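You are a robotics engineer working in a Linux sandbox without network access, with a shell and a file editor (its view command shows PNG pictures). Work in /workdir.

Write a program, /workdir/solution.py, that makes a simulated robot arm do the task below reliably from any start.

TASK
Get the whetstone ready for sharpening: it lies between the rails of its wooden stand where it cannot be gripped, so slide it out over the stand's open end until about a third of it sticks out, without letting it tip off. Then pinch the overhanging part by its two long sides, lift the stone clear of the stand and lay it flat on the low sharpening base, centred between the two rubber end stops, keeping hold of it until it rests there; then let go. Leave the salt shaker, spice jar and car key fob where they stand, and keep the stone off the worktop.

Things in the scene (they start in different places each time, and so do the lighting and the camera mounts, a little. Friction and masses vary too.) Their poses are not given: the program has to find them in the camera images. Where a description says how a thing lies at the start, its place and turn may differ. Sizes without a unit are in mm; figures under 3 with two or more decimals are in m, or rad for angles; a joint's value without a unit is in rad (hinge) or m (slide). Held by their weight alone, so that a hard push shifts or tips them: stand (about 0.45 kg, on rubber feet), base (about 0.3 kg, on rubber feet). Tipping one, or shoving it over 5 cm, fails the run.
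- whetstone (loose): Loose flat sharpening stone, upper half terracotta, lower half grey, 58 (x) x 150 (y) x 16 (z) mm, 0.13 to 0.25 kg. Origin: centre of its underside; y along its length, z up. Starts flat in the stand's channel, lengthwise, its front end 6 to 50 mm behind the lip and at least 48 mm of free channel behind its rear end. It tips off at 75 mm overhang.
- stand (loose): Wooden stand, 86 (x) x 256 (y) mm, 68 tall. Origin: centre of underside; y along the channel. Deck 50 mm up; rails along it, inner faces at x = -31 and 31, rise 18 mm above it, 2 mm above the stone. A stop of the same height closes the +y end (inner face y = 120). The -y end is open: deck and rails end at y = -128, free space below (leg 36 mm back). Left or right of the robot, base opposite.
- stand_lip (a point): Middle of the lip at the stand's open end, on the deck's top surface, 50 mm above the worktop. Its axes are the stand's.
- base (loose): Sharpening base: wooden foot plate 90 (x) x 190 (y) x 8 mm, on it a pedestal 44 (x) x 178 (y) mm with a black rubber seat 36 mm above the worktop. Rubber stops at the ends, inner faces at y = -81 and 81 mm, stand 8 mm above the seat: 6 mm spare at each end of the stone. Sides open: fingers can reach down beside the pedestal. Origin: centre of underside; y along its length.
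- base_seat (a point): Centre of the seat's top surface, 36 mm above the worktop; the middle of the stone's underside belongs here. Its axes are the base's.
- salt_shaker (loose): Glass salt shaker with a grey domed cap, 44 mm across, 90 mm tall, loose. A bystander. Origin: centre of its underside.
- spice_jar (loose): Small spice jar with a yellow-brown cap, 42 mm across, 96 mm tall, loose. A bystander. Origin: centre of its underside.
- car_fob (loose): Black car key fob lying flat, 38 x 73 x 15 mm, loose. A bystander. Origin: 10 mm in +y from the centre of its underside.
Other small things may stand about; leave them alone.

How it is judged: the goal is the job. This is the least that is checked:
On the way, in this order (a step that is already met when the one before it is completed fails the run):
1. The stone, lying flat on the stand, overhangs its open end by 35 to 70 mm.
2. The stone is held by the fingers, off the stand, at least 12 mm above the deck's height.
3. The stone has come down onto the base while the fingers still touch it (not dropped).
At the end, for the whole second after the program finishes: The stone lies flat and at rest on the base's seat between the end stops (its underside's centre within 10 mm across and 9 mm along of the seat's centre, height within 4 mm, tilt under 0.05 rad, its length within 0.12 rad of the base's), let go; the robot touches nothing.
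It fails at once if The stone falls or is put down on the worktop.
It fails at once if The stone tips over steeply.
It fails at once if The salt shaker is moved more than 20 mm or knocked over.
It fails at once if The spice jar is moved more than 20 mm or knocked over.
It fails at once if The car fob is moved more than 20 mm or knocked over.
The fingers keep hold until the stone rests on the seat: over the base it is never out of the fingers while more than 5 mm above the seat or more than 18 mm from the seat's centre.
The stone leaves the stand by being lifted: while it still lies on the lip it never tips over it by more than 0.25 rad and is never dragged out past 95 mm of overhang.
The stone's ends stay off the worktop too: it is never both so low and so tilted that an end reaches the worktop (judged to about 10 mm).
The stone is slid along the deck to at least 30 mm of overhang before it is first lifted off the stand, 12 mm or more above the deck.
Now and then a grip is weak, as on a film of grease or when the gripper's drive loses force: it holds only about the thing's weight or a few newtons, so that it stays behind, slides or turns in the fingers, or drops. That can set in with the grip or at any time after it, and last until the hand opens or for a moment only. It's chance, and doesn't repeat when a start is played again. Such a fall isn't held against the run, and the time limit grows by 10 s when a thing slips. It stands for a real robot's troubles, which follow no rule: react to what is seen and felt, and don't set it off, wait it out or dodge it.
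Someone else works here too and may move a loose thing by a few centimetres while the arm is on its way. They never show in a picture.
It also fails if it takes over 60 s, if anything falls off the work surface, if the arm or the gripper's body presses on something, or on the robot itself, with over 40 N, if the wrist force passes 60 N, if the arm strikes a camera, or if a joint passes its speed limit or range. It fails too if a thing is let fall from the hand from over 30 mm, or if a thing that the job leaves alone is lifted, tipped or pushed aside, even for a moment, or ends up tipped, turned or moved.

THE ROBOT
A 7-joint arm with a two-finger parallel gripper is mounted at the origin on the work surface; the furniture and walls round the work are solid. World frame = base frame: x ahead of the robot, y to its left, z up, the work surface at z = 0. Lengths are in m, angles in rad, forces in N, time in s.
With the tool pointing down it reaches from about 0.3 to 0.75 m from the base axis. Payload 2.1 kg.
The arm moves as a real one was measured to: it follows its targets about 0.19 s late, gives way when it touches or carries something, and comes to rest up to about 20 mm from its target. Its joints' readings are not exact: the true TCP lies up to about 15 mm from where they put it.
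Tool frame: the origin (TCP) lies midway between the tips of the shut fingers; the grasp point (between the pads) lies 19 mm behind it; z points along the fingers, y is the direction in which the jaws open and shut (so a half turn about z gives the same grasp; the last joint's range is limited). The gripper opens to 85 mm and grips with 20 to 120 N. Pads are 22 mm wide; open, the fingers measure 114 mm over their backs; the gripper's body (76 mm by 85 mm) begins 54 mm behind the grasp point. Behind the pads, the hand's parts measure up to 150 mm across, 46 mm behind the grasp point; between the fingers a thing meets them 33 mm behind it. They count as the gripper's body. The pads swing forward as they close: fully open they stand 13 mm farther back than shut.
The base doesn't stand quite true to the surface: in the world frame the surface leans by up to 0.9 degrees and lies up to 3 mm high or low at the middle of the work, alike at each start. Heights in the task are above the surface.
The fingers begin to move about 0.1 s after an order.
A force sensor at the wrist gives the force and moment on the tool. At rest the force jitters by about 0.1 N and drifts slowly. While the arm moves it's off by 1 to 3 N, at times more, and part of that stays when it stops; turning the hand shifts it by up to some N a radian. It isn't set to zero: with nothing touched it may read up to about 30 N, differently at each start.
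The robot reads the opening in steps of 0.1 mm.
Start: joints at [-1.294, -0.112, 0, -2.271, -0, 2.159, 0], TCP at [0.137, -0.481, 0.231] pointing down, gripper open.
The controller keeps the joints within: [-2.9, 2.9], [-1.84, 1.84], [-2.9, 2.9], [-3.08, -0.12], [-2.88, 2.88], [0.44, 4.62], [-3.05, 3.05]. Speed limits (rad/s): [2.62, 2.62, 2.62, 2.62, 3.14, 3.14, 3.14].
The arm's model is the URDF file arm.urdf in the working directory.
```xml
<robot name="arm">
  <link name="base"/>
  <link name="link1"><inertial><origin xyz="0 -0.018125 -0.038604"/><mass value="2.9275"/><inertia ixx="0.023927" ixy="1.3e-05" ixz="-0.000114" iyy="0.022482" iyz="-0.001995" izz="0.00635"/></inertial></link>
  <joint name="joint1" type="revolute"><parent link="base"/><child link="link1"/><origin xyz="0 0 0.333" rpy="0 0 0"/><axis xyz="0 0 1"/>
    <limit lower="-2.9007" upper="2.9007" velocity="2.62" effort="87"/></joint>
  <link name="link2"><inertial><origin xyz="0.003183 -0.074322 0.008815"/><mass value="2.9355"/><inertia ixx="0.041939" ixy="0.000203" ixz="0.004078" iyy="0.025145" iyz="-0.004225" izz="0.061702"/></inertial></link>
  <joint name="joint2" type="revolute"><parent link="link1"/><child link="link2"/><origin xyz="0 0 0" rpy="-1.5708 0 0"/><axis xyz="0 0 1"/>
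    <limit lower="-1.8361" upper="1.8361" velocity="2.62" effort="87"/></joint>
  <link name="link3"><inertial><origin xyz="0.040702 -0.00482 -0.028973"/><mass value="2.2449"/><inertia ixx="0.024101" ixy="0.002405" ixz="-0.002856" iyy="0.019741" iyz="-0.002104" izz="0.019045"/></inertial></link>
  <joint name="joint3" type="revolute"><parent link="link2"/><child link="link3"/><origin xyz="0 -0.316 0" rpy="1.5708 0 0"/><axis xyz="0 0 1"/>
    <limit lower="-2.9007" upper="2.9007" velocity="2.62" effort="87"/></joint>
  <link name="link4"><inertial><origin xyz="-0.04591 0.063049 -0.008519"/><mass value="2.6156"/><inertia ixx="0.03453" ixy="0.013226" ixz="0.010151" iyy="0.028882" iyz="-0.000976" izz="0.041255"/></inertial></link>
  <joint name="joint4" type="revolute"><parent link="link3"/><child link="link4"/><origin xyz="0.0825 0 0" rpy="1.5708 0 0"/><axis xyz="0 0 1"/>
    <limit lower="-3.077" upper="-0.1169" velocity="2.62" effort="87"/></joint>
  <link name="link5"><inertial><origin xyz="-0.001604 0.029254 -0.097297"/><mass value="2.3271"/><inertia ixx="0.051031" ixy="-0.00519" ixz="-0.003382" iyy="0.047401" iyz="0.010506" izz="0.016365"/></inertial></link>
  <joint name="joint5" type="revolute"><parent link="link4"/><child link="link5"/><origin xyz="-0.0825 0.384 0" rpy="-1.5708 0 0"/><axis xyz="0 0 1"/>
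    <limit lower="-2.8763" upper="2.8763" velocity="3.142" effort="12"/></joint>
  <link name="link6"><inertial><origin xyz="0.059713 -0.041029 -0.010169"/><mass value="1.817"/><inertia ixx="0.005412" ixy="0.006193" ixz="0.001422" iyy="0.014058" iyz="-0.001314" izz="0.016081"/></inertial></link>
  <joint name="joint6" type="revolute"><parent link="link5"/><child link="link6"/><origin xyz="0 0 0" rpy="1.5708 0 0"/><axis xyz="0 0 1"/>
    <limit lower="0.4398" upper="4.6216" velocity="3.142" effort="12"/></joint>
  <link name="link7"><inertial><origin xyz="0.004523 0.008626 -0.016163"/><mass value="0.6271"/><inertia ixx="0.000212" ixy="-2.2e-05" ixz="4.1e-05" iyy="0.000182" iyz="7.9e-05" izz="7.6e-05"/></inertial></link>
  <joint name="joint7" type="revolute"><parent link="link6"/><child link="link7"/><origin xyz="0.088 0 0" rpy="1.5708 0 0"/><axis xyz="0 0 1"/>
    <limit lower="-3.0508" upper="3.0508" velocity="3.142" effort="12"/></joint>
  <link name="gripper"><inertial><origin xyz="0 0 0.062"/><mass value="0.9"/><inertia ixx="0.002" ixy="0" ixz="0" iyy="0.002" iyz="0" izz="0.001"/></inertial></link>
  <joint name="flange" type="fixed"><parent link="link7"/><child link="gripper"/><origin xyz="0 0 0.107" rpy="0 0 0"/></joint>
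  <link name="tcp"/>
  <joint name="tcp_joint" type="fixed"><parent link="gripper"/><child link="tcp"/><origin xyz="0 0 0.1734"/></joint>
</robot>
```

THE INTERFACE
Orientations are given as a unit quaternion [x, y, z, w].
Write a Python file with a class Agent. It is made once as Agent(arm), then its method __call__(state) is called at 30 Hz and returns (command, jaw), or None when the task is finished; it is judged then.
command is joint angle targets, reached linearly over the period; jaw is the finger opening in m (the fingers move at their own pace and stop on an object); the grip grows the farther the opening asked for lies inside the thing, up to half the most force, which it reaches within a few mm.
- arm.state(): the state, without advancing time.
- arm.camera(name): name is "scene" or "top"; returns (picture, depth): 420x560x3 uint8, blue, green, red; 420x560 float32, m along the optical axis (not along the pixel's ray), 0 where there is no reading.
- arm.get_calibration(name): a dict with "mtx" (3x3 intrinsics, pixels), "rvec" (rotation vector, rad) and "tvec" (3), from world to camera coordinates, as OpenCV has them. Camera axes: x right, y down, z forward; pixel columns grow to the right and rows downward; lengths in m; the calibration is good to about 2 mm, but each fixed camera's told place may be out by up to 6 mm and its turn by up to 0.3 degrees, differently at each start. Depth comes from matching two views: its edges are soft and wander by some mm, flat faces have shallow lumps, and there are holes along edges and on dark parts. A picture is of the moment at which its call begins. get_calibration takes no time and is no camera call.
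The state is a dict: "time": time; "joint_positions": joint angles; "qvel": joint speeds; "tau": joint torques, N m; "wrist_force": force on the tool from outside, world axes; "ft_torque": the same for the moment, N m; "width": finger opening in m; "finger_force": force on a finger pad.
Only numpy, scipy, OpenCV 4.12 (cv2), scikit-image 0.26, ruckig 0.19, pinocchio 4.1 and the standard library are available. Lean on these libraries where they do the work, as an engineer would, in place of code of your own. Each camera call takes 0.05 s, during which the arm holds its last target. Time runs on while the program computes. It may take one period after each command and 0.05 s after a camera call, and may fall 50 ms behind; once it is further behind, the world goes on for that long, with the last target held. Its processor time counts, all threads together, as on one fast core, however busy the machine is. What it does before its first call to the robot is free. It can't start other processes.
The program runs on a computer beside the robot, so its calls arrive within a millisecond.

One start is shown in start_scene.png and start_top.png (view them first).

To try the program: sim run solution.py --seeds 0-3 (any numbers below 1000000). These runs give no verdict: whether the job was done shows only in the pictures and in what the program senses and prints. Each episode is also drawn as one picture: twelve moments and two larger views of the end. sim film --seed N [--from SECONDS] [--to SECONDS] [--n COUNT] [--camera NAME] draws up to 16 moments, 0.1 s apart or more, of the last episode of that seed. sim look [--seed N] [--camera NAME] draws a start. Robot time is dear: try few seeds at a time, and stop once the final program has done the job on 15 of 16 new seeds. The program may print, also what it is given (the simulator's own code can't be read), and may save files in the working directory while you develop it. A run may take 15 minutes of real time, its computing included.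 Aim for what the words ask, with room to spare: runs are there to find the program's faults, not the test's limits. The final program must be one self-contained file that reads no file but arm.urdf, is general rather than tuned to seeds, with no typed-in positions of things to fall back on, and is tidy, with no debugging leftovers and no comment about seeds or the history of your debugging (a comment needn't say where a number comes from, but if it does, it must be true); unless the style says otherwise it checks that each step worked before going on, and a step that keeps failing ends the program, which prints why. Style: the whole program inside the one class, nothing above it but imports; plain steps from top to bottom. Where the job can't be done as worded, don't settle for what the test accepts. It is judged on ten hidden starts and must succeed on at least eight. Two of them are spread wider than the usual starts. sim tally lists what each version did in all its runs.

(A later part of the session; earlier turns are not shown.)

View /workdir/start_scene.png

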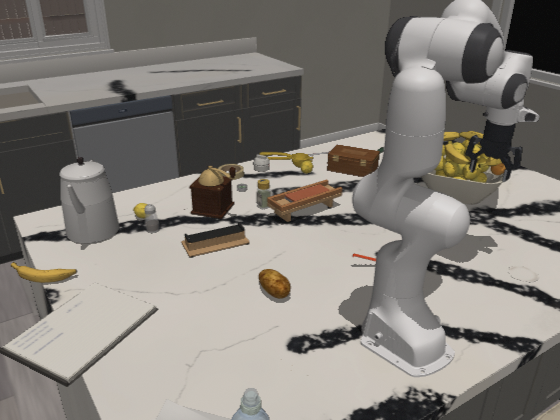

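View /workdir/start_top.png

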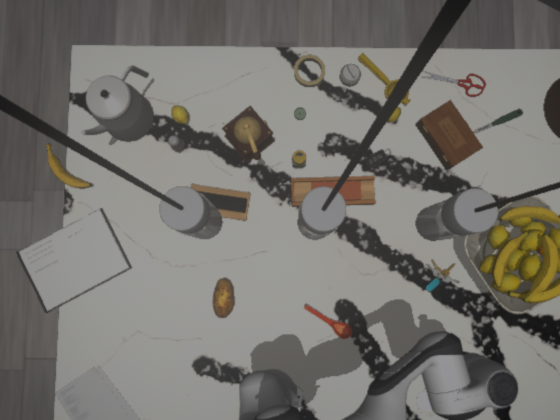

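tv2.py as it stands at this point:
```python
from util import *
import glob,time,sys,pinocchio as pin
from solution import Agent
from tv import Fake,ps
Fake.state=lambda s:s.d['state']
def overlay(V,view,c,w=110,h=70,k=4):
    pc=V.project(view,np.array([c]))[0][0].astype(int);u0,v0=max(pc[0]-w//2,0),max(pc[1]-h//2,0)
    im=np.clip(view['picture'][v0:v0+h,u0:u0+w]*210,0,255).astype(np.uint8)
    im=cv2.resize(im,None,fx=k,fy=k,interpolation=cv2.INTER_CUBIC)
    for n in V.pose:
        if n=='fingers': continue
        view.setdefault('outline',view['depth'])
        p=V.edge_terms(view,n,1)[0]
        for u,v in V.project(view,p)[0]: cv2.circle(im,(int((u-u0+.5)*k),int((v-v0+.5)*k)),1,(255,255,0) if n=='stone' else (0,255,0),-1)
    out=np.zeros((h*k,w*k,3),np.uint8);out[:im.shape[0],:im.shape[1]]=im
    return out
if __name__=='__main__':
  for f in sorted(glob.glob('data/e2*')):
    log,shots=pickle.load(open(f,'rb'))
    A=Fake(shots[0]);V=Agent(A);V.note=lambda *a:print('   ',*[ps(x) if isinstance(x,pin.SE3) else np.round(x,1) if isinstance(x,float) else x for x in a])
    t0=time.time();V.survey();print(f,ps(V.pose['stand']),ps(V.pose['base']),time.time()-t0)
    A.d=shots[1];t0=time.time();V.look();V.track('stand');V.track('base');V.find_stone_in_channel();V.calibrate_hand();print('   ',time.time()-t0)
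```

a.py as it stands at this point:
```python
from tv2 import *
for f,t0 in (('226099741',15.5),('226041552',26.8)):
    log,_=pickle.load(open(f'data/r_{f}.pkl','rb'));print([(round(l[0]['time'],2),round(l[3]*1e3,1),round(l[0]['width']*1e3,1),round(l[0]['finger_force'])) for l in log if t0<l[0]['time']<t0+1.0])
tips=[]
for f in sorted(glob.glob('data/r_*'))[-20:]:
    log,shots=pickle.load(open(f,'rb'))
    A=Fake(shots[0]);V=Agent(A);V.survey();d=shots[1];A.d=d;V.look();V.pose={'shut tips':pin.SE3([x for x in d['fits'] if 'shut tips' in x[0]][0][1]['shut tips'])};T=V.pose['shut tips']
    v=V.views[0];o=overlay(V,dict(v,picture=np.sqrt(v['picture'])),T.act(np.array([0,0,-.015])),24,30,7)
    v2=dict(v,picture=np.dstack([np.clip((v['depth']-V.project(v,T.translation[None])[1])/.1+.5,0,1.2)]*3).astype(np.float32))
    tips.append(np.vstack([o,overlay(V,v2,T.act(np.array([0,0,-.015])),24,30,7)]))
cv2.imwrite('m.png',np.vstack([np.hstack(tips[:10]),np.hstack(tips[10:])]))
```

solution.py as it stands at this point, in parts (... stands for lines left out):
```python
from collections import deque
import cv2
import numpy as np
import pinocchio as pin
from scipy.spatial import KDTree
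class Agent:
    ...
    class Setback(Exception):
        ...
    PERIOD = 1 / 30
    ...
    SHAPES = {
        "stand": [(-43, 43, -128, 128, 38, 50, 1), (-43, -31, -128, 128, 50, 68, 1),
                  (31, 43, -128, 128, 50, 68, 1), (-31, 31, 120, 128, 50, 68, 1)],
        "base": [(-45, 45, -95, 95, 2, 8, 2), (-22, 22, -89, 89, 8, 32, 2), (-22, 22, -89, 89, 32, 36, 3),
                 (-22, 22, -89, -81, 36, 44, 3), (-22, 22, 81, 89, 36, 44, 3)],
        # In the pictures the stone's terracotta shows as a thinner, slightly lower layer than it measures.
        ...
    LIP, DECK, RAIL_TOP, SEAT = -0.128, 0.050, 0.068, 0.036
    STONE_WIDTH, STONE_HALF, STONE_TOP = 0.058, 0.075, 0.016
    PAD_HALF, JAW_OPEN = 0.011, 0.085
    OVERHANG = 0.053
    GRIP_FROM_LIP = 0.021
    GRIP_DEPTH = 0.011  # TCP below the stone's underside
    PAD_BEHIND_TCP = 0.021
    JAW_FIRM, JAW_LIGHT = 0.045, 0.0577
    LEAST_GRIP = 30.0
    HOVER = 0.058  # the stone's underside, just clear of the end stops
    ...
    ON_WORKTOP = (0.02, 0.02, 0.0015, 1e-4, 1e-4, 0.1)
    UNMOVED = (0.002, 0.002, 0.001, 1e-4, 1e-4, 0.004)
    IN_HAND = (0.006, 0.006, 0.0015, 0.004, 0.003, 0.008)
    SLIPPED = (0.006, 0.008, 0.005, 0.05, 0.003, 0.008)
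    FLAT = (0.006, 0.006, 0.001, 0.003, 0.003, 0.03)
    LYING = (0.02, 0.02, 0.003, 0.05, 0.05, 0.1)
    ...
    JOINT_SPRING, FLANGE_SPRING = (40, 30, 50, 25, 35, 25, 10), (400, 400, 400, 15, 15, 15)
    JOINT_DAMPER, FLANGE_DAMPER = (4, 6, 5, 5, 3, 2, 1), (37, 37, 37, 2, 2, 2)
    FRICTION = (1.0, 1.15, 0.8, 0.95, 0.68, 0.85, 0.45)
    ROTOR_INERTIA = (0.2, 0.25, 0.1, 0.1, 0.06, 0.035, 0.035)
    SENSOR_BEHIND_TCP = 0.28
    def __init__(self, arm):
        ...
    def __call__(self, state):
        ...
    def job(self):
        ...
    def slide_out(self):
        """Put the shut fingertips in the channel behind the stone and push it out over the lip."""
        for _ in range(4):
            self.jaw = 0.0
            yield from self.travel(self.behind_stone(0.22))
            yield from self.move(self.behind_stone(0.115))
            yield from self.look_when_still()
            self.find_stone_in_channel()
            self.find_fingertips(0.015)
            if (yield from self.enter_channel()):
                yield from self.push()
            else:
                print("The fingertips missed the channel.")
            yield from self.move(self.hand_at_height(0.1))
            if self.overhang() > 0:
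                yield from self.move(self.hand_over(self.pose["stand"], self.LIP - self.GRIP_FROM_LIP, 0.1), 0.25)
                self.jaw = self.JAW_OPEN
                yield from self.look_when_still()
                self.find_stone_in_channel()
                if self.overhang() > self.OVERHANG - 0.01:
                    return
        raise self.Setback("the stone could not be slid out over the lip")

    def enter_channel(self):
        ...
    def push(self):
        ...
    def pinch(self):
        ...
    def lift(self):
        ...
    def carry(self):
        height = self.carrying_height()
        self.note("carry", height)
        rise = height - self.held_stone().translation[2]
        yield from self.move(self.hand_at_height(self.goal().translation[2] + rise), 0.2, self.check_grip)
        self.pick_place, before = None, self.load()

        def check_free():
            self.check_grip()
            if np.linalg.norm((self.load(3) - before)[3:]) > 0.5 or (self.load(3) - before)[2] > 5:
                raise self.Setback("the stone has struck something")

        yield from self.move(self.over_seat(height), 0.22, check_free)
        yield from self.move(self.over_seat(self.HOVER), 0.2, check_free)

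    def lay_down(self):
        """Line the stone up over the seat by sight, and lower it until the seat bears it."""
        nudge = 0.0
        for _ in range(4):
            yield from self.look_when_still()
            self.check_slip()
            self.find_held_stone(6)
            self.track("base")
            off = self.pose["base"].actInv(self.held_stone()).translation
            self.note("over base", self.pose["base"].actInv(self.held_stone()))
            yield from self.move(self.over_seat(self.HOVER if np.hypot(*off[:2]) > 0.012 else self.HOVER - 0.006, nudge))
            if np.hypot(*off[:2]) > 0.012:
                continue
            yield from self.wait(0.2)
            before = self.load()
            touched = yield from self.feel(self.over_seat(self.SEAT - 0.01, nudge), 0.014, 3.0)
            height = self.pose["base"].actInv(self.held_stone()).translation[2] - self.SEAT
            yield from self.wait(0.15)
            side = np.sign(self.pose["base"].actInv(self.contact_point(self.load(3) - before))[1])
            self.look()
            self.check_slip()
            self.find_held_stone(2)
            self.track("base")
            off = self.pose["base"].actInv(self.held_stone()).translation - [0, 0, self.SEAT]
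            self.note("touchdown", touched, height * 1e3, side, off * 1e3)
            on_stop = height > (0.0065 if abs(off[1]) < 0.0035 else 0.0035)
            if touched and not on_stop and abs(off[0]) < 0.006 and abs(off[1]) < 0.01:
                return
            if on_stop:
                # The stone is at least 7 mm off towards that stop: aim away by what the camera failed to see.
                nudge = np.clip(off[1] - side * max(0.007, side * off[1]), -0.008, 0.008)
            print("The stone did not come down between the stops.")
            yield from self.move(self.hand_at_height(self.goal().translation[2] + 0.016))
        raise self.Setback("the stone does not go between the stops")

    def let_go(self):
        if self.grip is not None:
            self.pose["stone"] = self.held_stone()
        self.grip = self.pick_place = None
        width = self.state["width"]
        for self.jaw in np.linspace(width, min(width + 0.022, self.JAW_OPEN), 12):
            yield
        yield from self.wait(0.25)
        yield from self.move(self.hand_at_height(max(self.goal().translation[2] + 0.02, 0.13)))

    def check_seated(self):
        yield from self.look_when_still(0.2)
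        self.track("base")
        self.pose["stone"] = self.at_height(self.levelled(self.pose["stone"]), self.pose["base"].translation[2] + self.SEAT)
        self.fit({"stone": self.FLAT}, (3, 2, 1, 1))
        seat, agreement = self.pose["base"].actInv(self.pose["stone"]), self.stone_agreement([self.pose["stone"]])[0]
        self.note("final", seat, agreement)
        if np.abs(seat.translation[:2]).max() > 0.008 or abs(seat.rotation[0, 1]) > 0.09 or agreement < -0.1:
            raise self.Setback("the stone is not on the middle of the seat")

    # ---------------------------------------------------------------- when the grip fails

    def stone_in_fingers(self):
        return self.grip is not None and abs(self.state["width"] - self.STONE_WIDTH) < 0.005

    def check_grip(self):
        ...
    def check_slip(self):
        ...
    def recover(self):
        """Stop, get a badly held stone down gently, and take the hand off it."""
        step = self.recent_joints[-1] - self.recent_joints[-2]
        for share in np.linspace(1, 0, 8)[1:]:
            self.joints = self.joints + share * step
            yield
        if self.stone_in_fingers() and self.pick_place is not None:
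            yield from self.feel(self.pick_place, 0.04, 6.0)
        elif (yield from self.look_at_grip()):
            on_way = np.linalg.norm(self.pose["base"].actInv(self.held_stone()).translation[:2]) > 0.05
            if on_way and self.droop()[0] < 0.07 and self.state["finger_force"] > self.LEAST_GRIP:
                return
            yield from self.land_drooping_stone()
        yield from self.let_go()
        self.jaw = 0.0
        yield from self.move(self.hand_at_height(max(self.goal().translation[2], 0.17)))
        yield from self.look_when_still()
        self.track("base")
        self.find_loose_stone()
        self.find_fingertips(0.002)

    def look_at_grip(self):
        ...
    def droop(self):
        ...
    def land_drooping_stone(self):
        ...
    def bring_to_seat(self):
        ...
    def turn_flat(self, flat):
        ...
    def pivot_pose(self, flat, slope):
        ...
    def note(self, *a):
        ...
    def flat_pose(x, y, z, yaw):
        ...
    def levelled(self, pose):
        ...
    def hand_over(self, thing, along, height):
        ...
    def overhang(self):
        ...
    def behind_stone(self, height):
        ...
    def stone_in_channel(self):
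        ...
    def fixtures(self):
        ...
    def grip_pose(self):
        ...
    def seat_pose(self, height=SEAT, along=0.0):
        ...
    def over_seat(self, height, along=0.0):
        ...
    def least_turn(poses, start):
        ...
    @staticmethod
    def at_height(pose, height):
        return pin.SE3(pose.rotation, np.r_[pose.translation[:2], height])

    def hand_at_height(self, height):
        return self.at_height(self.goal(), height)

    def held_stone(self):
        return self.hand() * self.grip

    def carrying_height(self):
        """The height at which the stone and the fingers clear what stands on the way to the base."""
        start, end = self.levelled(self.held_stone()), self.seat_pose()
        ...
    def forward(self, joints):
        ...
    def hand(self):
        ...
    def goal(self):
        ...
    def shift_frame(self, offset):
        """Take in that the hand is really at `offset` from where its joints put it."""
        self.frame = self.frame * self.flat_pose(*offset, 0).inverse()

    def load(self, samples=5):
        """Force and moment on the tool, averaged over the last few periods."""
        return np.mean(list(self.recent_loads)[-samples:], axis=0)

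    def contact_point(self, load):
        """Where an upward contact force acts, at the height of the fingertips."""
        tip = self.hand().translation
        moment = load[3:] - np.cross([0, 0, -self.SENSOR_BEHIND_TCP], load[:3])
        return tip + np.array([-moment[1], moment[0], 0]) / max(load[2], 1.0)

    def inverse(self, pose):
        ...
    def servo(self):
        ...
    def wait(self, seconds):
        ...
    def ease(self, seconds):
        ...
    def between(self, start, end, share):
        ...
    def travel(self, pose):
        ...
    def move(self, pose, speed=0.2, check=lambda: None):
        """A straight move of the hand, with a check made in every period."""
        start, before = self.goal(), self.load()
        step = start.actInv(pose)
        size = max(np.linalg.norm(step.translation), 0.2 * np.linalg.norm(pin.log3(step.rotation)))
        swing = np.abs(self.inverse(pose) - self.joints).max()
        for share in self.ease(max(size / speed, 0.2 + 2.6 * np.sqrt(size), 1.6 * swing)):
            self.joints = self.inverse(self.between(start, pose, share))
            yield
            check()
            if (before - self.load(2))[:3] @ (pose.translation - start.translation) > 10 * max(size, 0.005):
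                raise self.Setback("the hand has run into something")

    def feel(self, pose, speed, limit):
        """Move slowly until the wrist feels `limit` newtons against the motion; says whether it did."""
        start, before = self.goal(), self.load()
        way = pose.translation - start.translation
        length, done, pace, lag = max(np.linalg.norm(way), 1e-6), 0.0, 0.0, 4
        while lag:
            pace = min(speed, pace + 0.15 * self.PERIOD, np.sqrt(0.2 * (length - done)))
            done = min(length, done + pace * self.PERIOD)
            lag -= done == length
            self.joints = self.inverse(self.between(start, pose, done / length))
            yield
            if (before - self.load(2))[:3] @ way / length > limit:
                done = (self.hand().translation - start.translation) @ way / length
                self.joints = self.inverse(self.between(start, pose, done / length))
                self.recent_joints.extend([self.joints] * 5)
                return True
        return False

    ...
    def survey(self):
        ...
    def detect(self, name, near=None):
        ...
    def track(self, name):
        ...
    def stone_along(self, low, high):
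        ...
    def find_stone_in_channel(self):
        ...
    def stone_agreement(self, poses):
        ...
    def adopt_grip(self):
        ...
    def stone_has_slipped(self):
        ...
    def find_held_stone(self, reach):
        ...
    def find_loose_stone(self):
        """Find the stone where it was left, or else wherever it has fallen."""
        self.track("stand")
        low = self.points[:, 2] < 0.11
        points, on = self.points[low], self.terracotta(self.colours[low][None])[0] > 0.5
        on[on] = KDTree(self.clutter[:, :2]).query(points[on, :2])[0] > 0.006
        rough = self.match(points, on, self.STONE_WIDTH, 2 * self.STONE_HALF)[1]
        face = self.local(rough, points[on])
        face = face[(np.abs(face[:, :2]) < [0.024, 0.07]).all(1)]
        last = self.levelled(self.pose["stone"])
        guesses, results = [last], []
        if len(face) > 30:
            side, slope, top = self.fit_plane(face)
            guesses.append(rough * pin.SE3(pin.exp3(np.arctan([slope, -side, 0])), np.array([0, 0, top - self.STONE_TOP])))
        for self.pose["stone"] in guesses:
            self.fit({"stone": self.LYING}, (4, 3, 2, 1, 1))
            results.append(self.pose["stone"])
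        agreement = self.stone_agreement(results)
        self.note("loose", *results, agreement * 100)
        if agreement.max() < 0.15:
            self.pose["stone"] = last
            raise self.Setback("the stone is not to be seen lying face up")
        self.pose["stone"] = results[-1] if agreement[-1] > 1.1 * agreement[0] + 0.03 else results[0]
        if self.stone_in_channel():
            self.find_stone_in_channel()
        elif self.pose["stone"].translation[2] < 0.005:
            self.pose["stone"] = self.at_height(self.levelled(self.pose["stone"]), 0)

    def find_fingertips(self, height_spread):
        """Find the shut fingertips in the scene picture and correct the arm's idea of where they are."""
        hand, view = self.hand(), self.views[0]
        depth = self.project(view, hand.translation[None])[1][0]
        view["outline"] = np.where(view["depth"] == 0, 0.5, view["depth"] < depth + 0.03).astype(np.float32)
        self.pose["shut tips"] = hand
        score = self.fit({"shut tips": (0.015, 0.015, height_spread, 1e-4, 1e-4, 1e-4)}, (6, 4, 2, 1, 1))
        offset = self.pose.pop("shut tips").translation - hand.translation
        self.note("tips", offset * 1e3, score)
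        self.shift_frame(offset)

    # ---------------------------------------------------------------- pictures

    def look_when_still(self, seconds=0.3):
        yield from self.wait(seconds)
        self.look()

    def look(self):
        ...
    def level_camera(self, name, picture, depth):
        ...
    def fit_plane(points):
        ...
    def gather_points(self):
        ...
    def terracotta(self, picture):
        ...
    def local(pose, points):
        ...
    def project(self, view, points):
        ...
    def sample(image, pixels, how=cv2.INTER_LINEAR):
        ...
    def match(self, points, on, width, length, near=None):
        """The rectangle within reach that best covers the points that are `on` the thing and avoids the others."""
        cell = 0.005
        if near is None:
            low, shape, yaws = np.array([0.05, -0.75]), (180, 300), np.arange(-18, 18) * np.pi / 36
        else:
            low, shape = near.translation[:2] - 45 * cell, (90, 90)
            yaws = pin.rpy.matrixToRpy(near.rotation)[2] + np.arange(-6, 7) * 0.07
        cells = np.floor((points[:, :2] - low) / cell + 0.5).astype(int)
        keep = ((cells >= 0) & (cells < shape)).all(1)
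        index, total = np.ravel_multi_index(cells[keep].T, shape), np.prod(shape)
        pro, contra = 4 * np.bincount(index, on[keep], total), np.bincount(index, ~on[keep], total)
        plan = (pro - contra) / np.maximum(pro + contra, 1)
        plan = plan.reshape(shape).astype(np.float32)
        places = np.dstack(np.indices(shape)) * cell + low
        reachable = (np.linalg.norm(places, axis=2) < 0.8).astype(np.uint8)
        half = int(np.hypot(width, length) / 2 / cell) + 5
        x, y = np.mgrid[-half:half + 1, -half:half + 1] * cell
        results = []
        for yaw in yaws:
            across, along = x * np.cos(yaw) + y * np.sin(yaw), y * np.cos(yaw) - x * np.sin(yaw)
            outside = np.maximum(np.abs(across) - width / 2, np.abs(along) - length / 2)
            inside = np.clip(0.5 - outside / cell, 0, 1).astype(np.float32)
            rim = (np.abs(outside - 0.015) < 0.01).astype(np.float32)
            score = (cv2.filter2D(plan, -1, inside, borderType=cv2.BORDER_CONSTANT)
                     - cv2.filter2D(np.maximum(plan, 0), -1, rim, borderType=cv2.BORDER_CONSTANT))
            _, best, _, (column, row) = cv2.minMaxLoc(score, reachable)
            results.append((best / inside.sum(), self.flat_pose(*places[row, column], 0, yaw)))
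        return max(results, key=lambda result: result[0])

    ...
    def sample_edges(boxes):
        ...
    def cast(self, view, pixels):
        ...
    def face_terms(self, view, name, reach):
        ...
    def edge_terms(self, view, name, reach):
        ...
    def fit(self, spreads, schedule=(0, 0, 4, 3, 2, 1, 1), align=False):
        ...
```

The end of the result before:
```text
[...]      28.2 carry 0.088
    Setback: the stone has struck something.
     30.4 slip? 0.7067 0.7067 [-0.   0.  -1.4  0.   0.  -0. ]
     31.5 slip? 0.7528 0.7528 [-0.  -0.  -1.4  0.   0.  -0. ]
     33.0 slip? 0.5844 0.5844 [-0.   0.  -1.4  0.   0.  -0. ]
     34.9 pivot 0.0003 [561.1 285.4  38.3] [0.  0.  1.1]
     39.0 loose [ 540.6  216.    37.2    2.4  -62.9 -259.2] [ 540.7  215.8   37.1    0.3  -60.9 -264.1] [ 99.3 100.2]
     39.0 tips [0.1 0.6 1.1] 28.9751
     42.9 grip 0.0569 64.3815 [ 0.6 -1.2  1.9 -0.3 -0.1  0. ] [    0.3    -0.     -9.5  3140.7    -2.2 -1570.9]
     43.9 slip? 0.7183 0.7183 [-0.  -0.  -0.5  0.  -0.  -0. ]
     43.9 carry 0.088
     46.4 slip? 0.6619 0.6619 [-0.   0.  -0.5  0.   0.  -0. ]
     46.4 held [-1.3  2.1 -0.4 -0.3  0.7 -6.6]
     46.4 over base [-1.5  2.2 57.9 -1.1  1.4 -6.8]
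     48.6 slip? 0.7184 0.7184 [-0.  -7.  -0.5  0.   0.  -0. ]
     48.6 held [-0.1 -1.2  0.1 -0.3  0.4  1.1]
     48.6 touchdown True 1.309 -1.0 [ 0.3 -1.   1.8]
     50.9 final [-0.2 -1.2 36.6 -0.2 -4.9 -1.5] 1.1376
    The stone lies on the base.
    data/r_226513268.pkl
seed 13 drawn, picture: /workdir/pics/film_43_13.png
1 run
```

```bash
cd /workdir; cat > a.py <<'E'
from tv2 import *
for f in sorted(glob.glob('data/r_*'))[2:]:
    log,shots=pickle.load(open(f,'rb'))
    if len(shots)<5: continue
    t=np.array([l[0]['time'] for l in log]);L=np.array([np.r_[l[0]['wrist_force'],l[0]['ft_torque']] for l in log]);H=np.array([l[1] for l in log])
    k=np.where((t>shots[3]['state']['time']+.6)&(t<shots[4]['state']['time']-.4))[0]
    if len(k)<30: continue
    S=np.array([L[i-2:i+1].mean(0) for i in k]);b=L[k[0]-4:k[0]+1].mean(0);R=np.array([L[i-14:i-9].mean(0) for i in k])
    print(f[-10:-4],'%.2f %.2f | %.2f %.2f turn %.2f'%(np.linalg.norm((S-b)[:,3:],axis=1).max(),(S-b)[:,2].max(),np.linalg.norm((S-R)[:,3:],axis=1).max(),(S-R)[:,2].max(),np.linalg.norm(pin.log3(H[k[0],:3,:3].T@H[k[-1],:3,:3]))))
log,shots=pickle.load(open('data/r_226513268.pkl','rb'));log=[l for l in log if 27<l[0]['time']<31];t=np.array([l[0]['time'] for l in log])
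plot([('z',t,[l[1][:3,3]-log[0][1][:3,3] for l in log]),('F',t,[l[0]['wrist_force']-log[0][0]['wrist_force'] for l in log]),('M',t,[l[0]['ft_torque']-log[0][0]['ft_torque'] for l in log])],'p.png')
E
python3 a.py
```

View /workdir/p.png

```text
362506 0.18 1.64 | 0.15 1.69 turn 0.34
369767 0.17 2.18 | 0.17 2.42 turn 0.30
371884 0.16 0.85 | 0.15 1.52 turn 0.08
768536 0.16 2.12 | 0.11 2.05 turn 0.05
771081 0.13 1.65 | 0.13 1.53 turn 0.04
772849 0.15 2.53 | 0.28 2.15 turn 0.08
773692 0.14 0.74 | 0.11 1.11 turn 0.14
966184 0.31 3.69 | 0.35 2.76 turn 0.00
007647 0.13 0.78 | 0.14 2.05 turn 0.12
052436 0.14 1.72 | 0.12 2.21 turn 0.25
462220 0.16 1.54 | 0.16 1.58 turn 0.23
524941 1.40 1.73 | 1.32 1.91 turn 0.11
635707 0.16 2.25 | 0.13 1.94 turn 0.24
703668 1.41 2.77 | 1.38 1.77 turn 0.12
756381 0.13 1.92 | 0.14 1.50 turn 0.03
957068 0.15 1.60 | 0.13 1.86 turn 0.25
041552 1.37 13.06 | 1.40 9.94 turn 0.09
099741 0.22 2.60 | 0.19 2.66 turn 0.00
267549 0.12 0.99 | 0.11 1.32 turn 0.20
333530 0.89 5.13 | 0.87 4.99 turn 0.00
426738 0.61 4.09 | 0.64 4.37 turn 0.27
513268 0.35 1.92 | 0.40 3.03 turn 0.09
```

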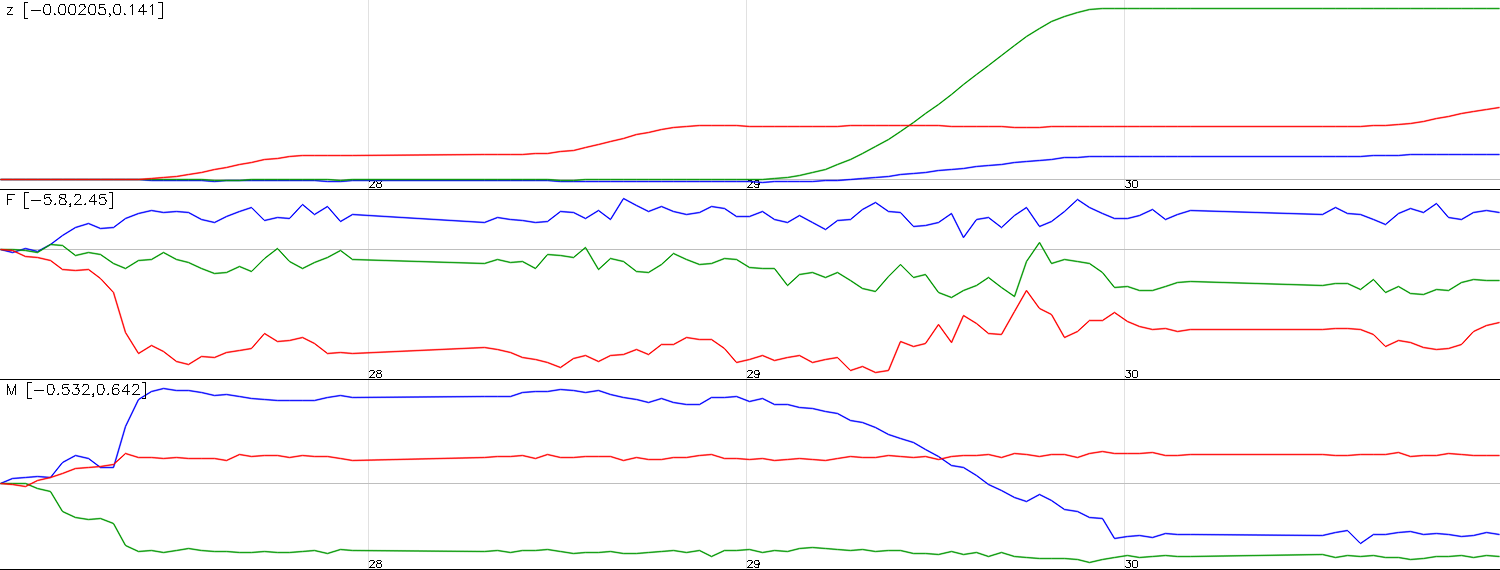

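```bash
cd /workdir; python3 - <<'E'
exec(open('ed.py').read())
sub('''        self.pick_place, before = None''','''        yield from self.move(self.over_seat(height), 0.22''','''        self.pick_place, before, axis = None, self.load(), self.hand().rotation[:, 2]

        def check_free():
            self.check_grip()
            change, tilt = self.load(3) - before, np.linalg.norm(self.hand().rotation[:, 2] - axis)
            if np.linalg.norm(change[3:]) > 0.45 + 2 * tilt or change[2] > 5 + 4 * tilt:
                raise self.Setback("the stone has struck something")

''')
sub('    def lay_down(self)','    def let_go','''    def lay_down(self):
        """Line the stone up over the seat by sight, lower it between the stops and centre it there by touch."""
        aim = 0.0
        for _ in range(5):
            yield from self.look_when_still()
            off = self.offset_from_seat(6)
            self.note("over base", self.pose["base"].actInv(self.held_stone()))
            if np.hypot(off[0], off[1] - aim) > 0.015:
                yield from self.move(self.over_seat(self.HOVER, aim))
                continue
            yield from self.move(self.over_seat(self.HOVER - 0.006, aim))
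            yield from self.wait(0.2)
            before = self.load()
            touched = yield from self.feel(self.over_seat(self.SEAT - 0.01, aim), 0.014, 3.0)
            yield from self.wait(0.1)
            side = np.sign(self.pose["base"].actInv(self.contact_point(self.load(3) - before))[1])
            self.look()
            off = self.offset_from_seat(2)
            self.note("touchdown", touched, side, off * 1e3)
            if touched and abs(off[0]) < 0.006 and abs(off[1]) < 0.015:
                if (yield from self.centre_between_stops(side)):
                    return
                # It came down on that stop, so it is 7 mm or more off: aim away by what the camera fails to see.
                aim = np.clip(off[1] - side * max(0.007, side * off[1]), -0.008, 0.008)
            print("The stone did not come down between the stops.")
            yield from self.move(self.hand_at_height(self.goal().translation[2] + 0.014))
            yield from self.move(self.over_seat(self.HOVER, aim))
        raise self.Setback("the stone does not go between the stops")

    def offset_from_seat(self, reach):
        self.check_slip()
        self.find_held_stone(reach)
        self.track("base")
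        return self.pose["base"].actInv(self.held_stone()).translation - [0, 0, self.SEAT]

    def centre_between_stops(self, side):
        """Feel for the stop at one end, back off from it and set the stone down; says whether a stop was there."""
        along = side * self.pose["base"].rotation[:, 1]
        yield from self.move(self.hand_moved([0, 0, 0.0025]))
        yield from self.wait(0.3)
        p0 = self.hand().translation
        if not (yield from self.feel(self.hand_moved(along * (2 * self.SPARE + 0.002)), 0.012, 0.8)):
            return False
        self.note("stop at", (self.hand().translation - p0) @ along * 1e3)
        yield from self.move(self.hand_moved(-along * self.SPARE))
        yield from self.wait(0.2)
        yield from self.feel(self.hand_moved([0, 0, -0.008]), 0.012, 3.0)
        if self.pose["base"].actInv(self.held_stone()).translation[2] > self.SEAT + 0.003:
            # Perhaps only one end is down: in a light grip the stone turns until all of it is.
            self.jaw = self.JAW_LIGHT
            yield from self.wait(0.3)
            yield from self.feel(self.hand_moved([0, 0, -0.012]), 0.012, 4.0)
        return True

''')
rep('''    HOVER =''','''    SPARE = 0.006  # between each end of the centred stone and its stop
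    HOVER =''')
rep('''    def held_stone(self)''','''    def hand_moved(self, offset):
        return self.flat_pose(*offset, 0) * self.goal()

    def held_stone(self)''')
import re
s=re.sub(r'self\.hand_at_height\(self\.goal\(\)\.translation\[2\] ([+-]) (\w[\w.]*)\)',lambda m:'self.hand_moved([0, 0, %s%s])'%('-' if m[1]=='-' else '',m[2]),s)
rep('''            if (before - self.load(2))[:3] @ way / length > limit:''','''            if -self.fingertip_force(self.load(2) - before) @ way / length > limit:''')
rep('''    def contact_point(self''','''    def fingertip_force(self, load):
        """The force on the fingertips. Its sideways part is read from the moment, which is far less noisy."""
        return np.array([-load[4] / self.SENSOR_BEHIND_TCP, load[3] / self.SENSOR_BEHIND_TCP, load[2]])

    def contact_point(self''')
rep('''            on_way = np.linalg.norm(self.pose["base"].actInv(self.held_stone()).translation[:2]) > 0.05
            if on_way and self.droop''','''            if self.droop''')
rep('''        self.pose["shut tips"] = hand
        score = self.fit({"shut tips": (0.015, 0.015, height_spread, 1e-4, 1e-4, 1e-4)}, (6, 4, 2, 1, 1))
        offset = self.pose.pop("shut tips").translation - hand.translation
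''','''        results = []
        for height in (-height_spread, 0, height_spread):
            self.pose["shut tips"] = self.flat_pose(0, 0, height, 0) * hand
            score = self.fit({"shut tips": (0.015, 0.015, height_spread, 1e-4, 1e-4, 1e-4)}, (6, 4, 2, 1, 1))
            results.append((score, self.pose.pop("shut tips").translation - hand.translation))
        score, offset = max(results, key=lambda result: result[0])
''')
rep('self.find_fingertips(0.015)','self.find_fingertips(0.012)')
rep('''        elif self.pose["stone"].translation[2] < 0.005:
            self.pose["stone"] = self.at_height(self.levelled(self.pose["stone"]), 0)
''','''        elif (np.abs(self.pose["stone"].rotation[2, :2]) < [0.1, 0.045]).all():
            level = self.levelled(self.pose["stone"])
            self.pose["stone"] = level if level.translation[2] > 0.006 else self.at_height(level, 0)
''')
save()
E
cat > a.py <<'E'
from tv2 import *
for f in sorted(glob.glob('data/r_*'))[2:]:
    log,shots=pickle.load(open(f,'rb'))
    A=Fake(shots[0]);V=Agent(A);V.survey();d=shots[1];A.d=d;V.look();V.find_stone_in_channel();old=pin.SE3([x for x in d['fits'] if 'shut tips' in x[0]][0][1]['shut tips']).translation
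    V.note=lambda *a:print(f[-10:-4],a[1],round(a[2]),end=' ');V.find_fingertips(.012);print('vs old',(V.hand().translation-old)*1e3)
E
python3 a.py
(cat solution.py devtail.py bias.py; echo BIAS=.009) > dev_F.py; (cat solution.py devtail.py bias.py; echo BIAS=-.009) > dev_G.py
sim run dev_F.py --seeds 24 | grep -v -e track -e ' alt ' -e slip; sim run dev_G.py --seeds 25 | grep -v -e track -e ' alt ' -e slip
```

```text
362506 [-14.4   9.4  -3.7] 16 vs old [-2.9  1.3 -1.2]
368390 [-6.3  4.2  4.1] 39 vs old [-1.2  0.8 -1.9]
369767 [-11.    9.7  -9.9] 23 vs old [-3.8  2.8 -0.8]
371884 [-7.2  9.2 -6.2] 30 vs old [-0.3  0.2 -2.9]
768536 [-7.3  8.6  0.3] 17 vs old [1.3 0.5 1.3]
771081 [ 2.   0.  14.3] 11 vs old [16.9 -7.4 21.7]
772849 [-4.6 16.6  3.7] 26 vs old [-0.4  1.1  3.1]
773692 [-5.9  5.6 -2.1] 15 vs old [ 0.8 -0.7 -3.5]
888119 [ -8.9   1.1 -13.9] 31 vs old [ 1.9 -2.8 -1.4]
966184 [-4.1 14.2 -8.5] 11 vs old [ 0.2 -0.2  0.1]
007647 [-6.4 10.  -6.5] 23 vs old [-0.1  0.2  0.1]
052436 [-17.5  12.8  13.9] 17 vs old [-11.7   8.1  22.4]
462220 [-12.   20.5  -5.1] 16 vs old [-0.   0.2  0.2]
524941 [-10.1   2.2   3.7] 28 vs old [-0.3  0.2  0.2]
635707 [-12.7   9.8  11.8] 22 vs old [-9.5  6.7 22.3]
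703668 [-7.9 15.  -5.4] 12 vs old [ 1.8 -0.3 -0.9]
756381 [-13.4   6.6   4.7] 20 vs old [ 0.3 -0.1 -0.1]
957068 [-12.7   9.8  11.8] 22 vs old [-9.5  6.7 22.3]
041552 [-13.7   6.8 -11.9] 13 vs old [-0.6 -0.1  0.7]
099741 [-20.4   6.2  17.8] 21 vs old [-4.7  2.  22.9]
267549 [-9.7 12.2 -3.8] 34 vs old [-0.1  0.2 -0.2]
333530 [-20.9   5.4  25.1] 14 vs old [-3.8  4.6 25. ]
426738 [-12.   10.   -7.5] 16 vs old [-0.   0.2  0.7]
513268 [-7.2  3.7 -5.5] 31 vs old [ 0.2 -0.2 -0. ]
seed 24: ran (43.43 s, 2.29 s of it while the program computed)
  peaks (forces smoothed over 0.04 s; joint_speed as a share of its limit): {'wrist_N': 7.69, 'joint_speed': 0.65}; upsets: ['base was moved 35 mm at 3.7 s']
  printed:
      4.5 overhang -38.0
      4.5 tips [-9.3 11.2 -4.1] 27.7525
      6.8 deck True -3.142
     10.1 pushed 52.9474
     12.9 overhang 48.0
     16.1 grip 0.0573 62.5664 [-0.  -0.6  0.5 -0.   0.   0. ] [  -48.5     0.    -10.3 -3140.6    -0.4 -1570.7]
     17.0 carry 0.088
     21.1 held [-1.1 -6.7 -2.5 -4.6 -0.8 23.9]
     21.1 over base [-0.5  1.6 54.1 -6.3  0.1 25.7]
     23.1 held [ 0.9 -8.9 -0.9 -2.3 -0.4 14.2]
     23.1 touchdown True -1.0 [ 1.2 -2.4  5.3]
    The stone did not come down between the stops.
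     26.8 held [ 0.1 -4.6  0.5 -2.6 -0.8  1.6]
     26.8 over base [-0.2  8.8 57.6 -0.9 -1.  -1.2]
     29.4 held [ -0.1 -11.7   2.4   1.5  -0.6   3.1]
     29.4 touchdown True -1.0 [ 0.3 -0.1  1.7]
    The stone did not come down between the stops.
     33.2 held [-0.3 -3.9 -2.1 -2.9 -0.9  5.2]
     33.2 over base [-0.1 26.7 55.  -1.7 -0.8  1.3]
     34.5 held [ 1.2 -8.6 -0.2 -0.8 -0.9  1.3]
     34.5 over base [ 1.3  7.3 58.1 -3.7 -0.   0.3]
     37.0 held [ -0.8 -11.2   2.6   2.3   0.2   1. ]
     37.0 touchdown True 1.0 [-0.3  1.8  1.9]
     38.8 stop at 9.8923
     42.0 final [-0.9 -0.4 38.   1.  -2.3  6.7] 0.8538
    The stone lies on the base.
    data/r_226682460.pkl
seed 24 drawn, picture: /workdir/pics/film_44_24.png
1 run
seed 25: ran (35.53 s, 1.77 s of it while the program computed)
  peaks (forces smoothed over 0.04 s; joint_speed as a share of its limit): {'wrist_N': 7.56, 'joint_speed': 0.62}
  printed:
      4.5 overhang -39.0
      4.5 tips [-10.2  -3.8 -14.5] 18.5514
      6.9 deck True 1.7933
     10.3 pushed 52.9517
     13.1 overhang 50.0
     16.3 grip 0.0569 63.7049 [ 0.2 -0.1 -0.   0.  -0.1 -0. ] [  -45.8     0.    -10.2 -3140.8    -1.3 -1570.2]
     17.2 carry 0.088
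     20.6 held [ 7.2 -4.6 -2.5  0.  -1.1 -3.9]
     20.6 over base [  7.5 -12.9  54.3   1.5  -0.2  -6.4]
     22.9 held [-0.6  7.8 -0.4  2.2 -1.6 -8.8]
     22.9 touchdown True 1.0 [0.3 0.4 4.9]
    The stone did not come down between the stops.
     26.6 held [ 1.3  7.4 -0.1  0.4 -0.2 -4.3]
     26.6 over base [ 0.3 -5.8 58.4  0.2 -1.2 -6.9]
     29.2 held [-0.9  8.8  0.4 -0.1  0.2 -2. ]
     29.2 touchdown True -1.0 [-0.  -5.7  1.3]
     30.9 stop at 8.9436
     34.1 final [-0.7 -0.  38.4 -0.   0.9 -3. ] 0.61
    The stone lies on the base.
    data/r_226738583.pkl
seed 25 drawn, picture: /workdir/pics/film_45_25.png
1 run
```

```bash
cd /workdir; python3 - <<'E'
exec(open('ed.py').read())
sub('    def find_fingertips','    # ---------------------------------------------------------------- pictures','''    def find_fingertips(self, height_known):
        """Find the shut fingertips in the scene picture and correct the arm's idea of where they are."""
        hand, view = self.hand(), self.views[0]
        cloud = cv2.transform(view["rays"] * view["depth"][..., None], view["pose"].homogeneous[:3])
        near = (np.abs(cloud - hand.translation - [0, 0, 0.01]) < 0.04).all(2)
        near = cv2.morphologyEx(near.astype(np.uint8), cv2.MORPH_OPEN, np.ones((2, 2))) > 0
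        if near.sum() < 15:
            raise self.Setback("the fingertips are not seen")
        rows = np.indices(near.shape)[0]
        lowest = np.median(cloud[near & (rows > rows[near].max() - 4)], axis=0) - [0, 0, 0.005]
        if height_known:
            sight = lowest - view["pose"].translation
            lowest = lowest + sight * (hand.translation[2] - lowest[2]) / sight[2]
        depth = self.project(view, lowest[None])[1][0]
        view["outline"] = np.where(view["depth"] == 0, 0.5, view["depth"] < depth + 0.03).astype(np.float32)
        self.pose["shut tips"] = pin.SE3(hand.rotation, lowest)
        score = self.fit({"shut tips": (0.015, 0.015, 0.002 if height_known else 0.015, 1e-4, 1e-4, 1e-4)}, (3, 2, 1, 1))
        offset = self.pose.pop("shut tips").translation - hand.translation
        self.note("tips", offset * 1e3, score, (lowest - hand.translation - offset) * 1e3)
        self.shift_frame(offset)

''')
rep('find_fingertips(0.012)','find_fingertips(height_known=False)')
rep('find_fingertips(0.002)','find_fingertips(height_known=True)')
rep('centre_between_stops(side))','centre_between_stops(side, before))')
rep('def centre_between_stops(self, side)','def centre_between_stops(self, side, free_load)')
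rep('0.002)), 0.012, 0.8)','0.002)), 0.012, 0.8, free_load)')
rep('def feel(self, pose, speed, limit)','def feel(self, pose, speed, limit, free_load=None)')
rep('''        start, before = self.goal(), self.load()
        way''','''        start, before = self.goal(), self.load() if free_load is None else free_load
        way''')
save()
E
cat > a.py <<'E'
from tv2 import *
for f in sorted(glob.glob('data/r_*'))[2:]:
    log,shots=pickle.load(open(f,'rb'))
    A=Fake(shots[0]);V=Agent(A);V.survey()
    for n,d in enumerate([d for d in shots if any('shut tips' in x[0] for x in d['fits'])]):
        A.d=d;V.look();V.frame=pin.SE3(d['frame']);V.pose={k:pin.SE3(p) for k,p in [x for x in d['fits'] if 'shut tips' in x[0]][0][1].items()};old=V.pose.pop('shut tips').translation
        V.note=lambda *a:print(f[-10:-4],n,a[1],round(a[2]),'init',a[3],end=' ');V.find_fingertips(n>0 and d['state']['time']>15);print('vs old',(V.hand().translation-old)*1e3)
E
python3 a.py
```

```text
362506 0 [-14.6  10.6   2.2] 23 init [ 0.   1.  -2.4] vs old [-3.1  2.5  4.6]
368390 0 [12.  -5.1 -8.7] 18 init [-0.5  0.1 -0.9] vs old [ 17.1  -8.5 -14.8]
369767 0 [-11.1   9.8  -9.9] 17 init [ 4.4 -4.6 -1.7] vs old [-3.9  2.8 -0.7]
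371884 0 [-6.1  8.4 -7. ] 26 init [ 13.2 -11.9 -10.8] vs old [ 0.8 -0.6 -3.6]
768536 0 [-8.1  7.6  1.1] 23 init [-4.1  3.7 -2.8] vs old [ 0.5 -0.5  2.1]
771081 0 [-13.5   7.4 -15.6] 9 init [ 19.6  -9.5 -13.5] vs old [ 1.3 -0.1 -8.2]
772849 0 [-5.1 16.  -2.3] 20 init [ 11.8 -10.8 -11.2] vs old [-0.9  0.5 -2.8]
773692 0 [-5.9  5.2 -2.7] 21 init [ 8.1 -8.4 -6.1] vs old [ 0.7 -1.2 -4.1]
888119 0 [ -9.5   0.6 -14.1] 31 init [-4.6  5.5  4.6] vs old [ 1.3 -3.3 -1.6]
966184 0 [-4.2 15.2 -7.6] 21 init [-2.8  3.8 -0.9] vs old [0.1 0.8 1.1]
007647 0 [-6.3  9.6 -6.5] 22 init [ 4.8  1.2 -2.5] vs old [-0.  -0.2  0.2]
052436 0 [-5.9  4.2 -8.5] 16 init [1.6 1.7 1.1] vs old [-0.2 -0.5  0. ]
462220 0 [-12.1  20.7  -4.5] 11 init [ 6.1 -7.  -7.7] vs old [-0.1  0.4  0.7]
524941 0 [-10.9   2.8   5.5] 27 init [-4.4  6.5  5.8] vs old [-1.1  0.8  2.1]
524941 1 [-5.  -1.2  0.8] 23 init [ 8.9 -4.  -0.8] vs old [ 0.1 -0.  -0.1]
635707 0 [ -3.3   3.2 -10.5] 11 init [-0.   2.6  3.3] vs old [-0.1  0.  -0. ]
635707 1 [10.1 -2.7  0.1] 21 init [-3.4  3.2 -0.1] vs old [ 0.2 -0.   0. ]
703668 0 [ 11.3   0.3 -20.6] -1 init [-1.1 -1.  -0.6] vs old [ 21.1 -15.1 -16. ]
703668 1 [-2.5 -8.2 -0.7] 7 init [4.  6.9 0.7] vs old [ 0.3 -0.3  0.3]
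703668 2 [ 7.1 10.3  2. ] 30 init [-6.2 -4.4 -2. ] vs old [0.4 3.9 0.1]
756381 0 [-13.9   6.8   5.7] 18 init [ 5.5 -6.4 -4.1] vs old [-0.3  0.1  1. ]
756381 1 [12.4  3.6  0. ] 9 init [-1.3 -1.5 -0. ] vs old [ 3.2  0.7 -1.7]
957068 0 [ -3.3   3.2 -10.5] 11 init [-0.   2.6  3.3] vs old [-0.1  0.  -0. ]
957068 1 [2.  8.  0.9] 17 init [ 5.2 -5.1 -0.9] vs old [-0.6  0.3 -1.2]
041552 0 [-13.1   7.1 -17.7] 3 init [ 13.3 -15.6  -8.9] vs old [ 0.   0.2 -5. ]
041552 1 [-0.3 -3.5  0.4] 12 init [ 9.6 -4.2 -0.4] vs old [-2.1 -1.7  0.5]
041552 2 [ 2.6 -6.3  1.8] 28 init [ 5.  -1.3 -1.8] vs old [ 0.2  0.  -1. ]
099741 0 [-17.4   4.8  -4.1] 8 init [ 8.3 -2.8 -7.8] vs old [-1.7  0.6  1.1]
099741 1 [0.4 3.7 0.3] 31 init [ 8.1 -2.  -0.3] vs old [ 0.   0.  -0.1]
267549 0 [-9.8 12.3 -3.8] 34 init [ 4.2 -2.5 -3.4] vs old [-0.2  0.3 -0.2]
267549 1 [ 1.3 -0.9  3.9] 37 init [ 3.5 -2.5 -3.9] vs old [-0.1  0.1 -0.3]
333530 0 [-15.5  -0.6 -12.4] 12 init [ 5.5 -3.4 -6.1] vs old [  1.6  -1.4 -12.5]
333530 1 [  2.4  -1.2 -11.8] 22 init [-4.6  4.   9.5] vs old [ 0.   0.2 -1.4]
333530 2 [ 6.3 -2.  -0.3] 29 init [ 8.3 -6.5  0.3] vs old [ 0.2 -0.3 -0.2]
426738 0 [-11.5   9.9  -7.9] 18 init [ 15.  -15.   -9.3] vs old [0.5 0.1 0.3]
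426738 1 [-0.6 -2.9  0.7] 23 init [-1.1  0.2 -0.7] vs old [ 0.4 -0.3  0.1]
426738 2 [-3.3 -3.3 -1.6] 29 init [-2.2  7.9  1.6] vs old [-0.2  0.1  0. ]
513268 0 [-7.9  4.4 -5. ] 31 init [-3.9  5.7  6.8] vs old [-0.6  0.4  0.5]
513268 1 [-0.1  0.1 -2.1] 15 init [ 7.1 -1.1  2.1] vs old [0.2 0.1 0.2]
513268 2 [0.3 0.8 1.1] 29 init [ 8.6 -0.9 -1.1] vs old [ 0.2  0.1 -0. ]
682460 0 [-9.3 11.2 -4.2] 25 init [-7.5  4.5  2.2] vs old [-0.5  0.3  0.5]
738583 0 [-10.3  -3.7 -14.5] 19 init [ 3.8 -0.  -2.9] vs old [-0.1  0.1 -0. ]
```

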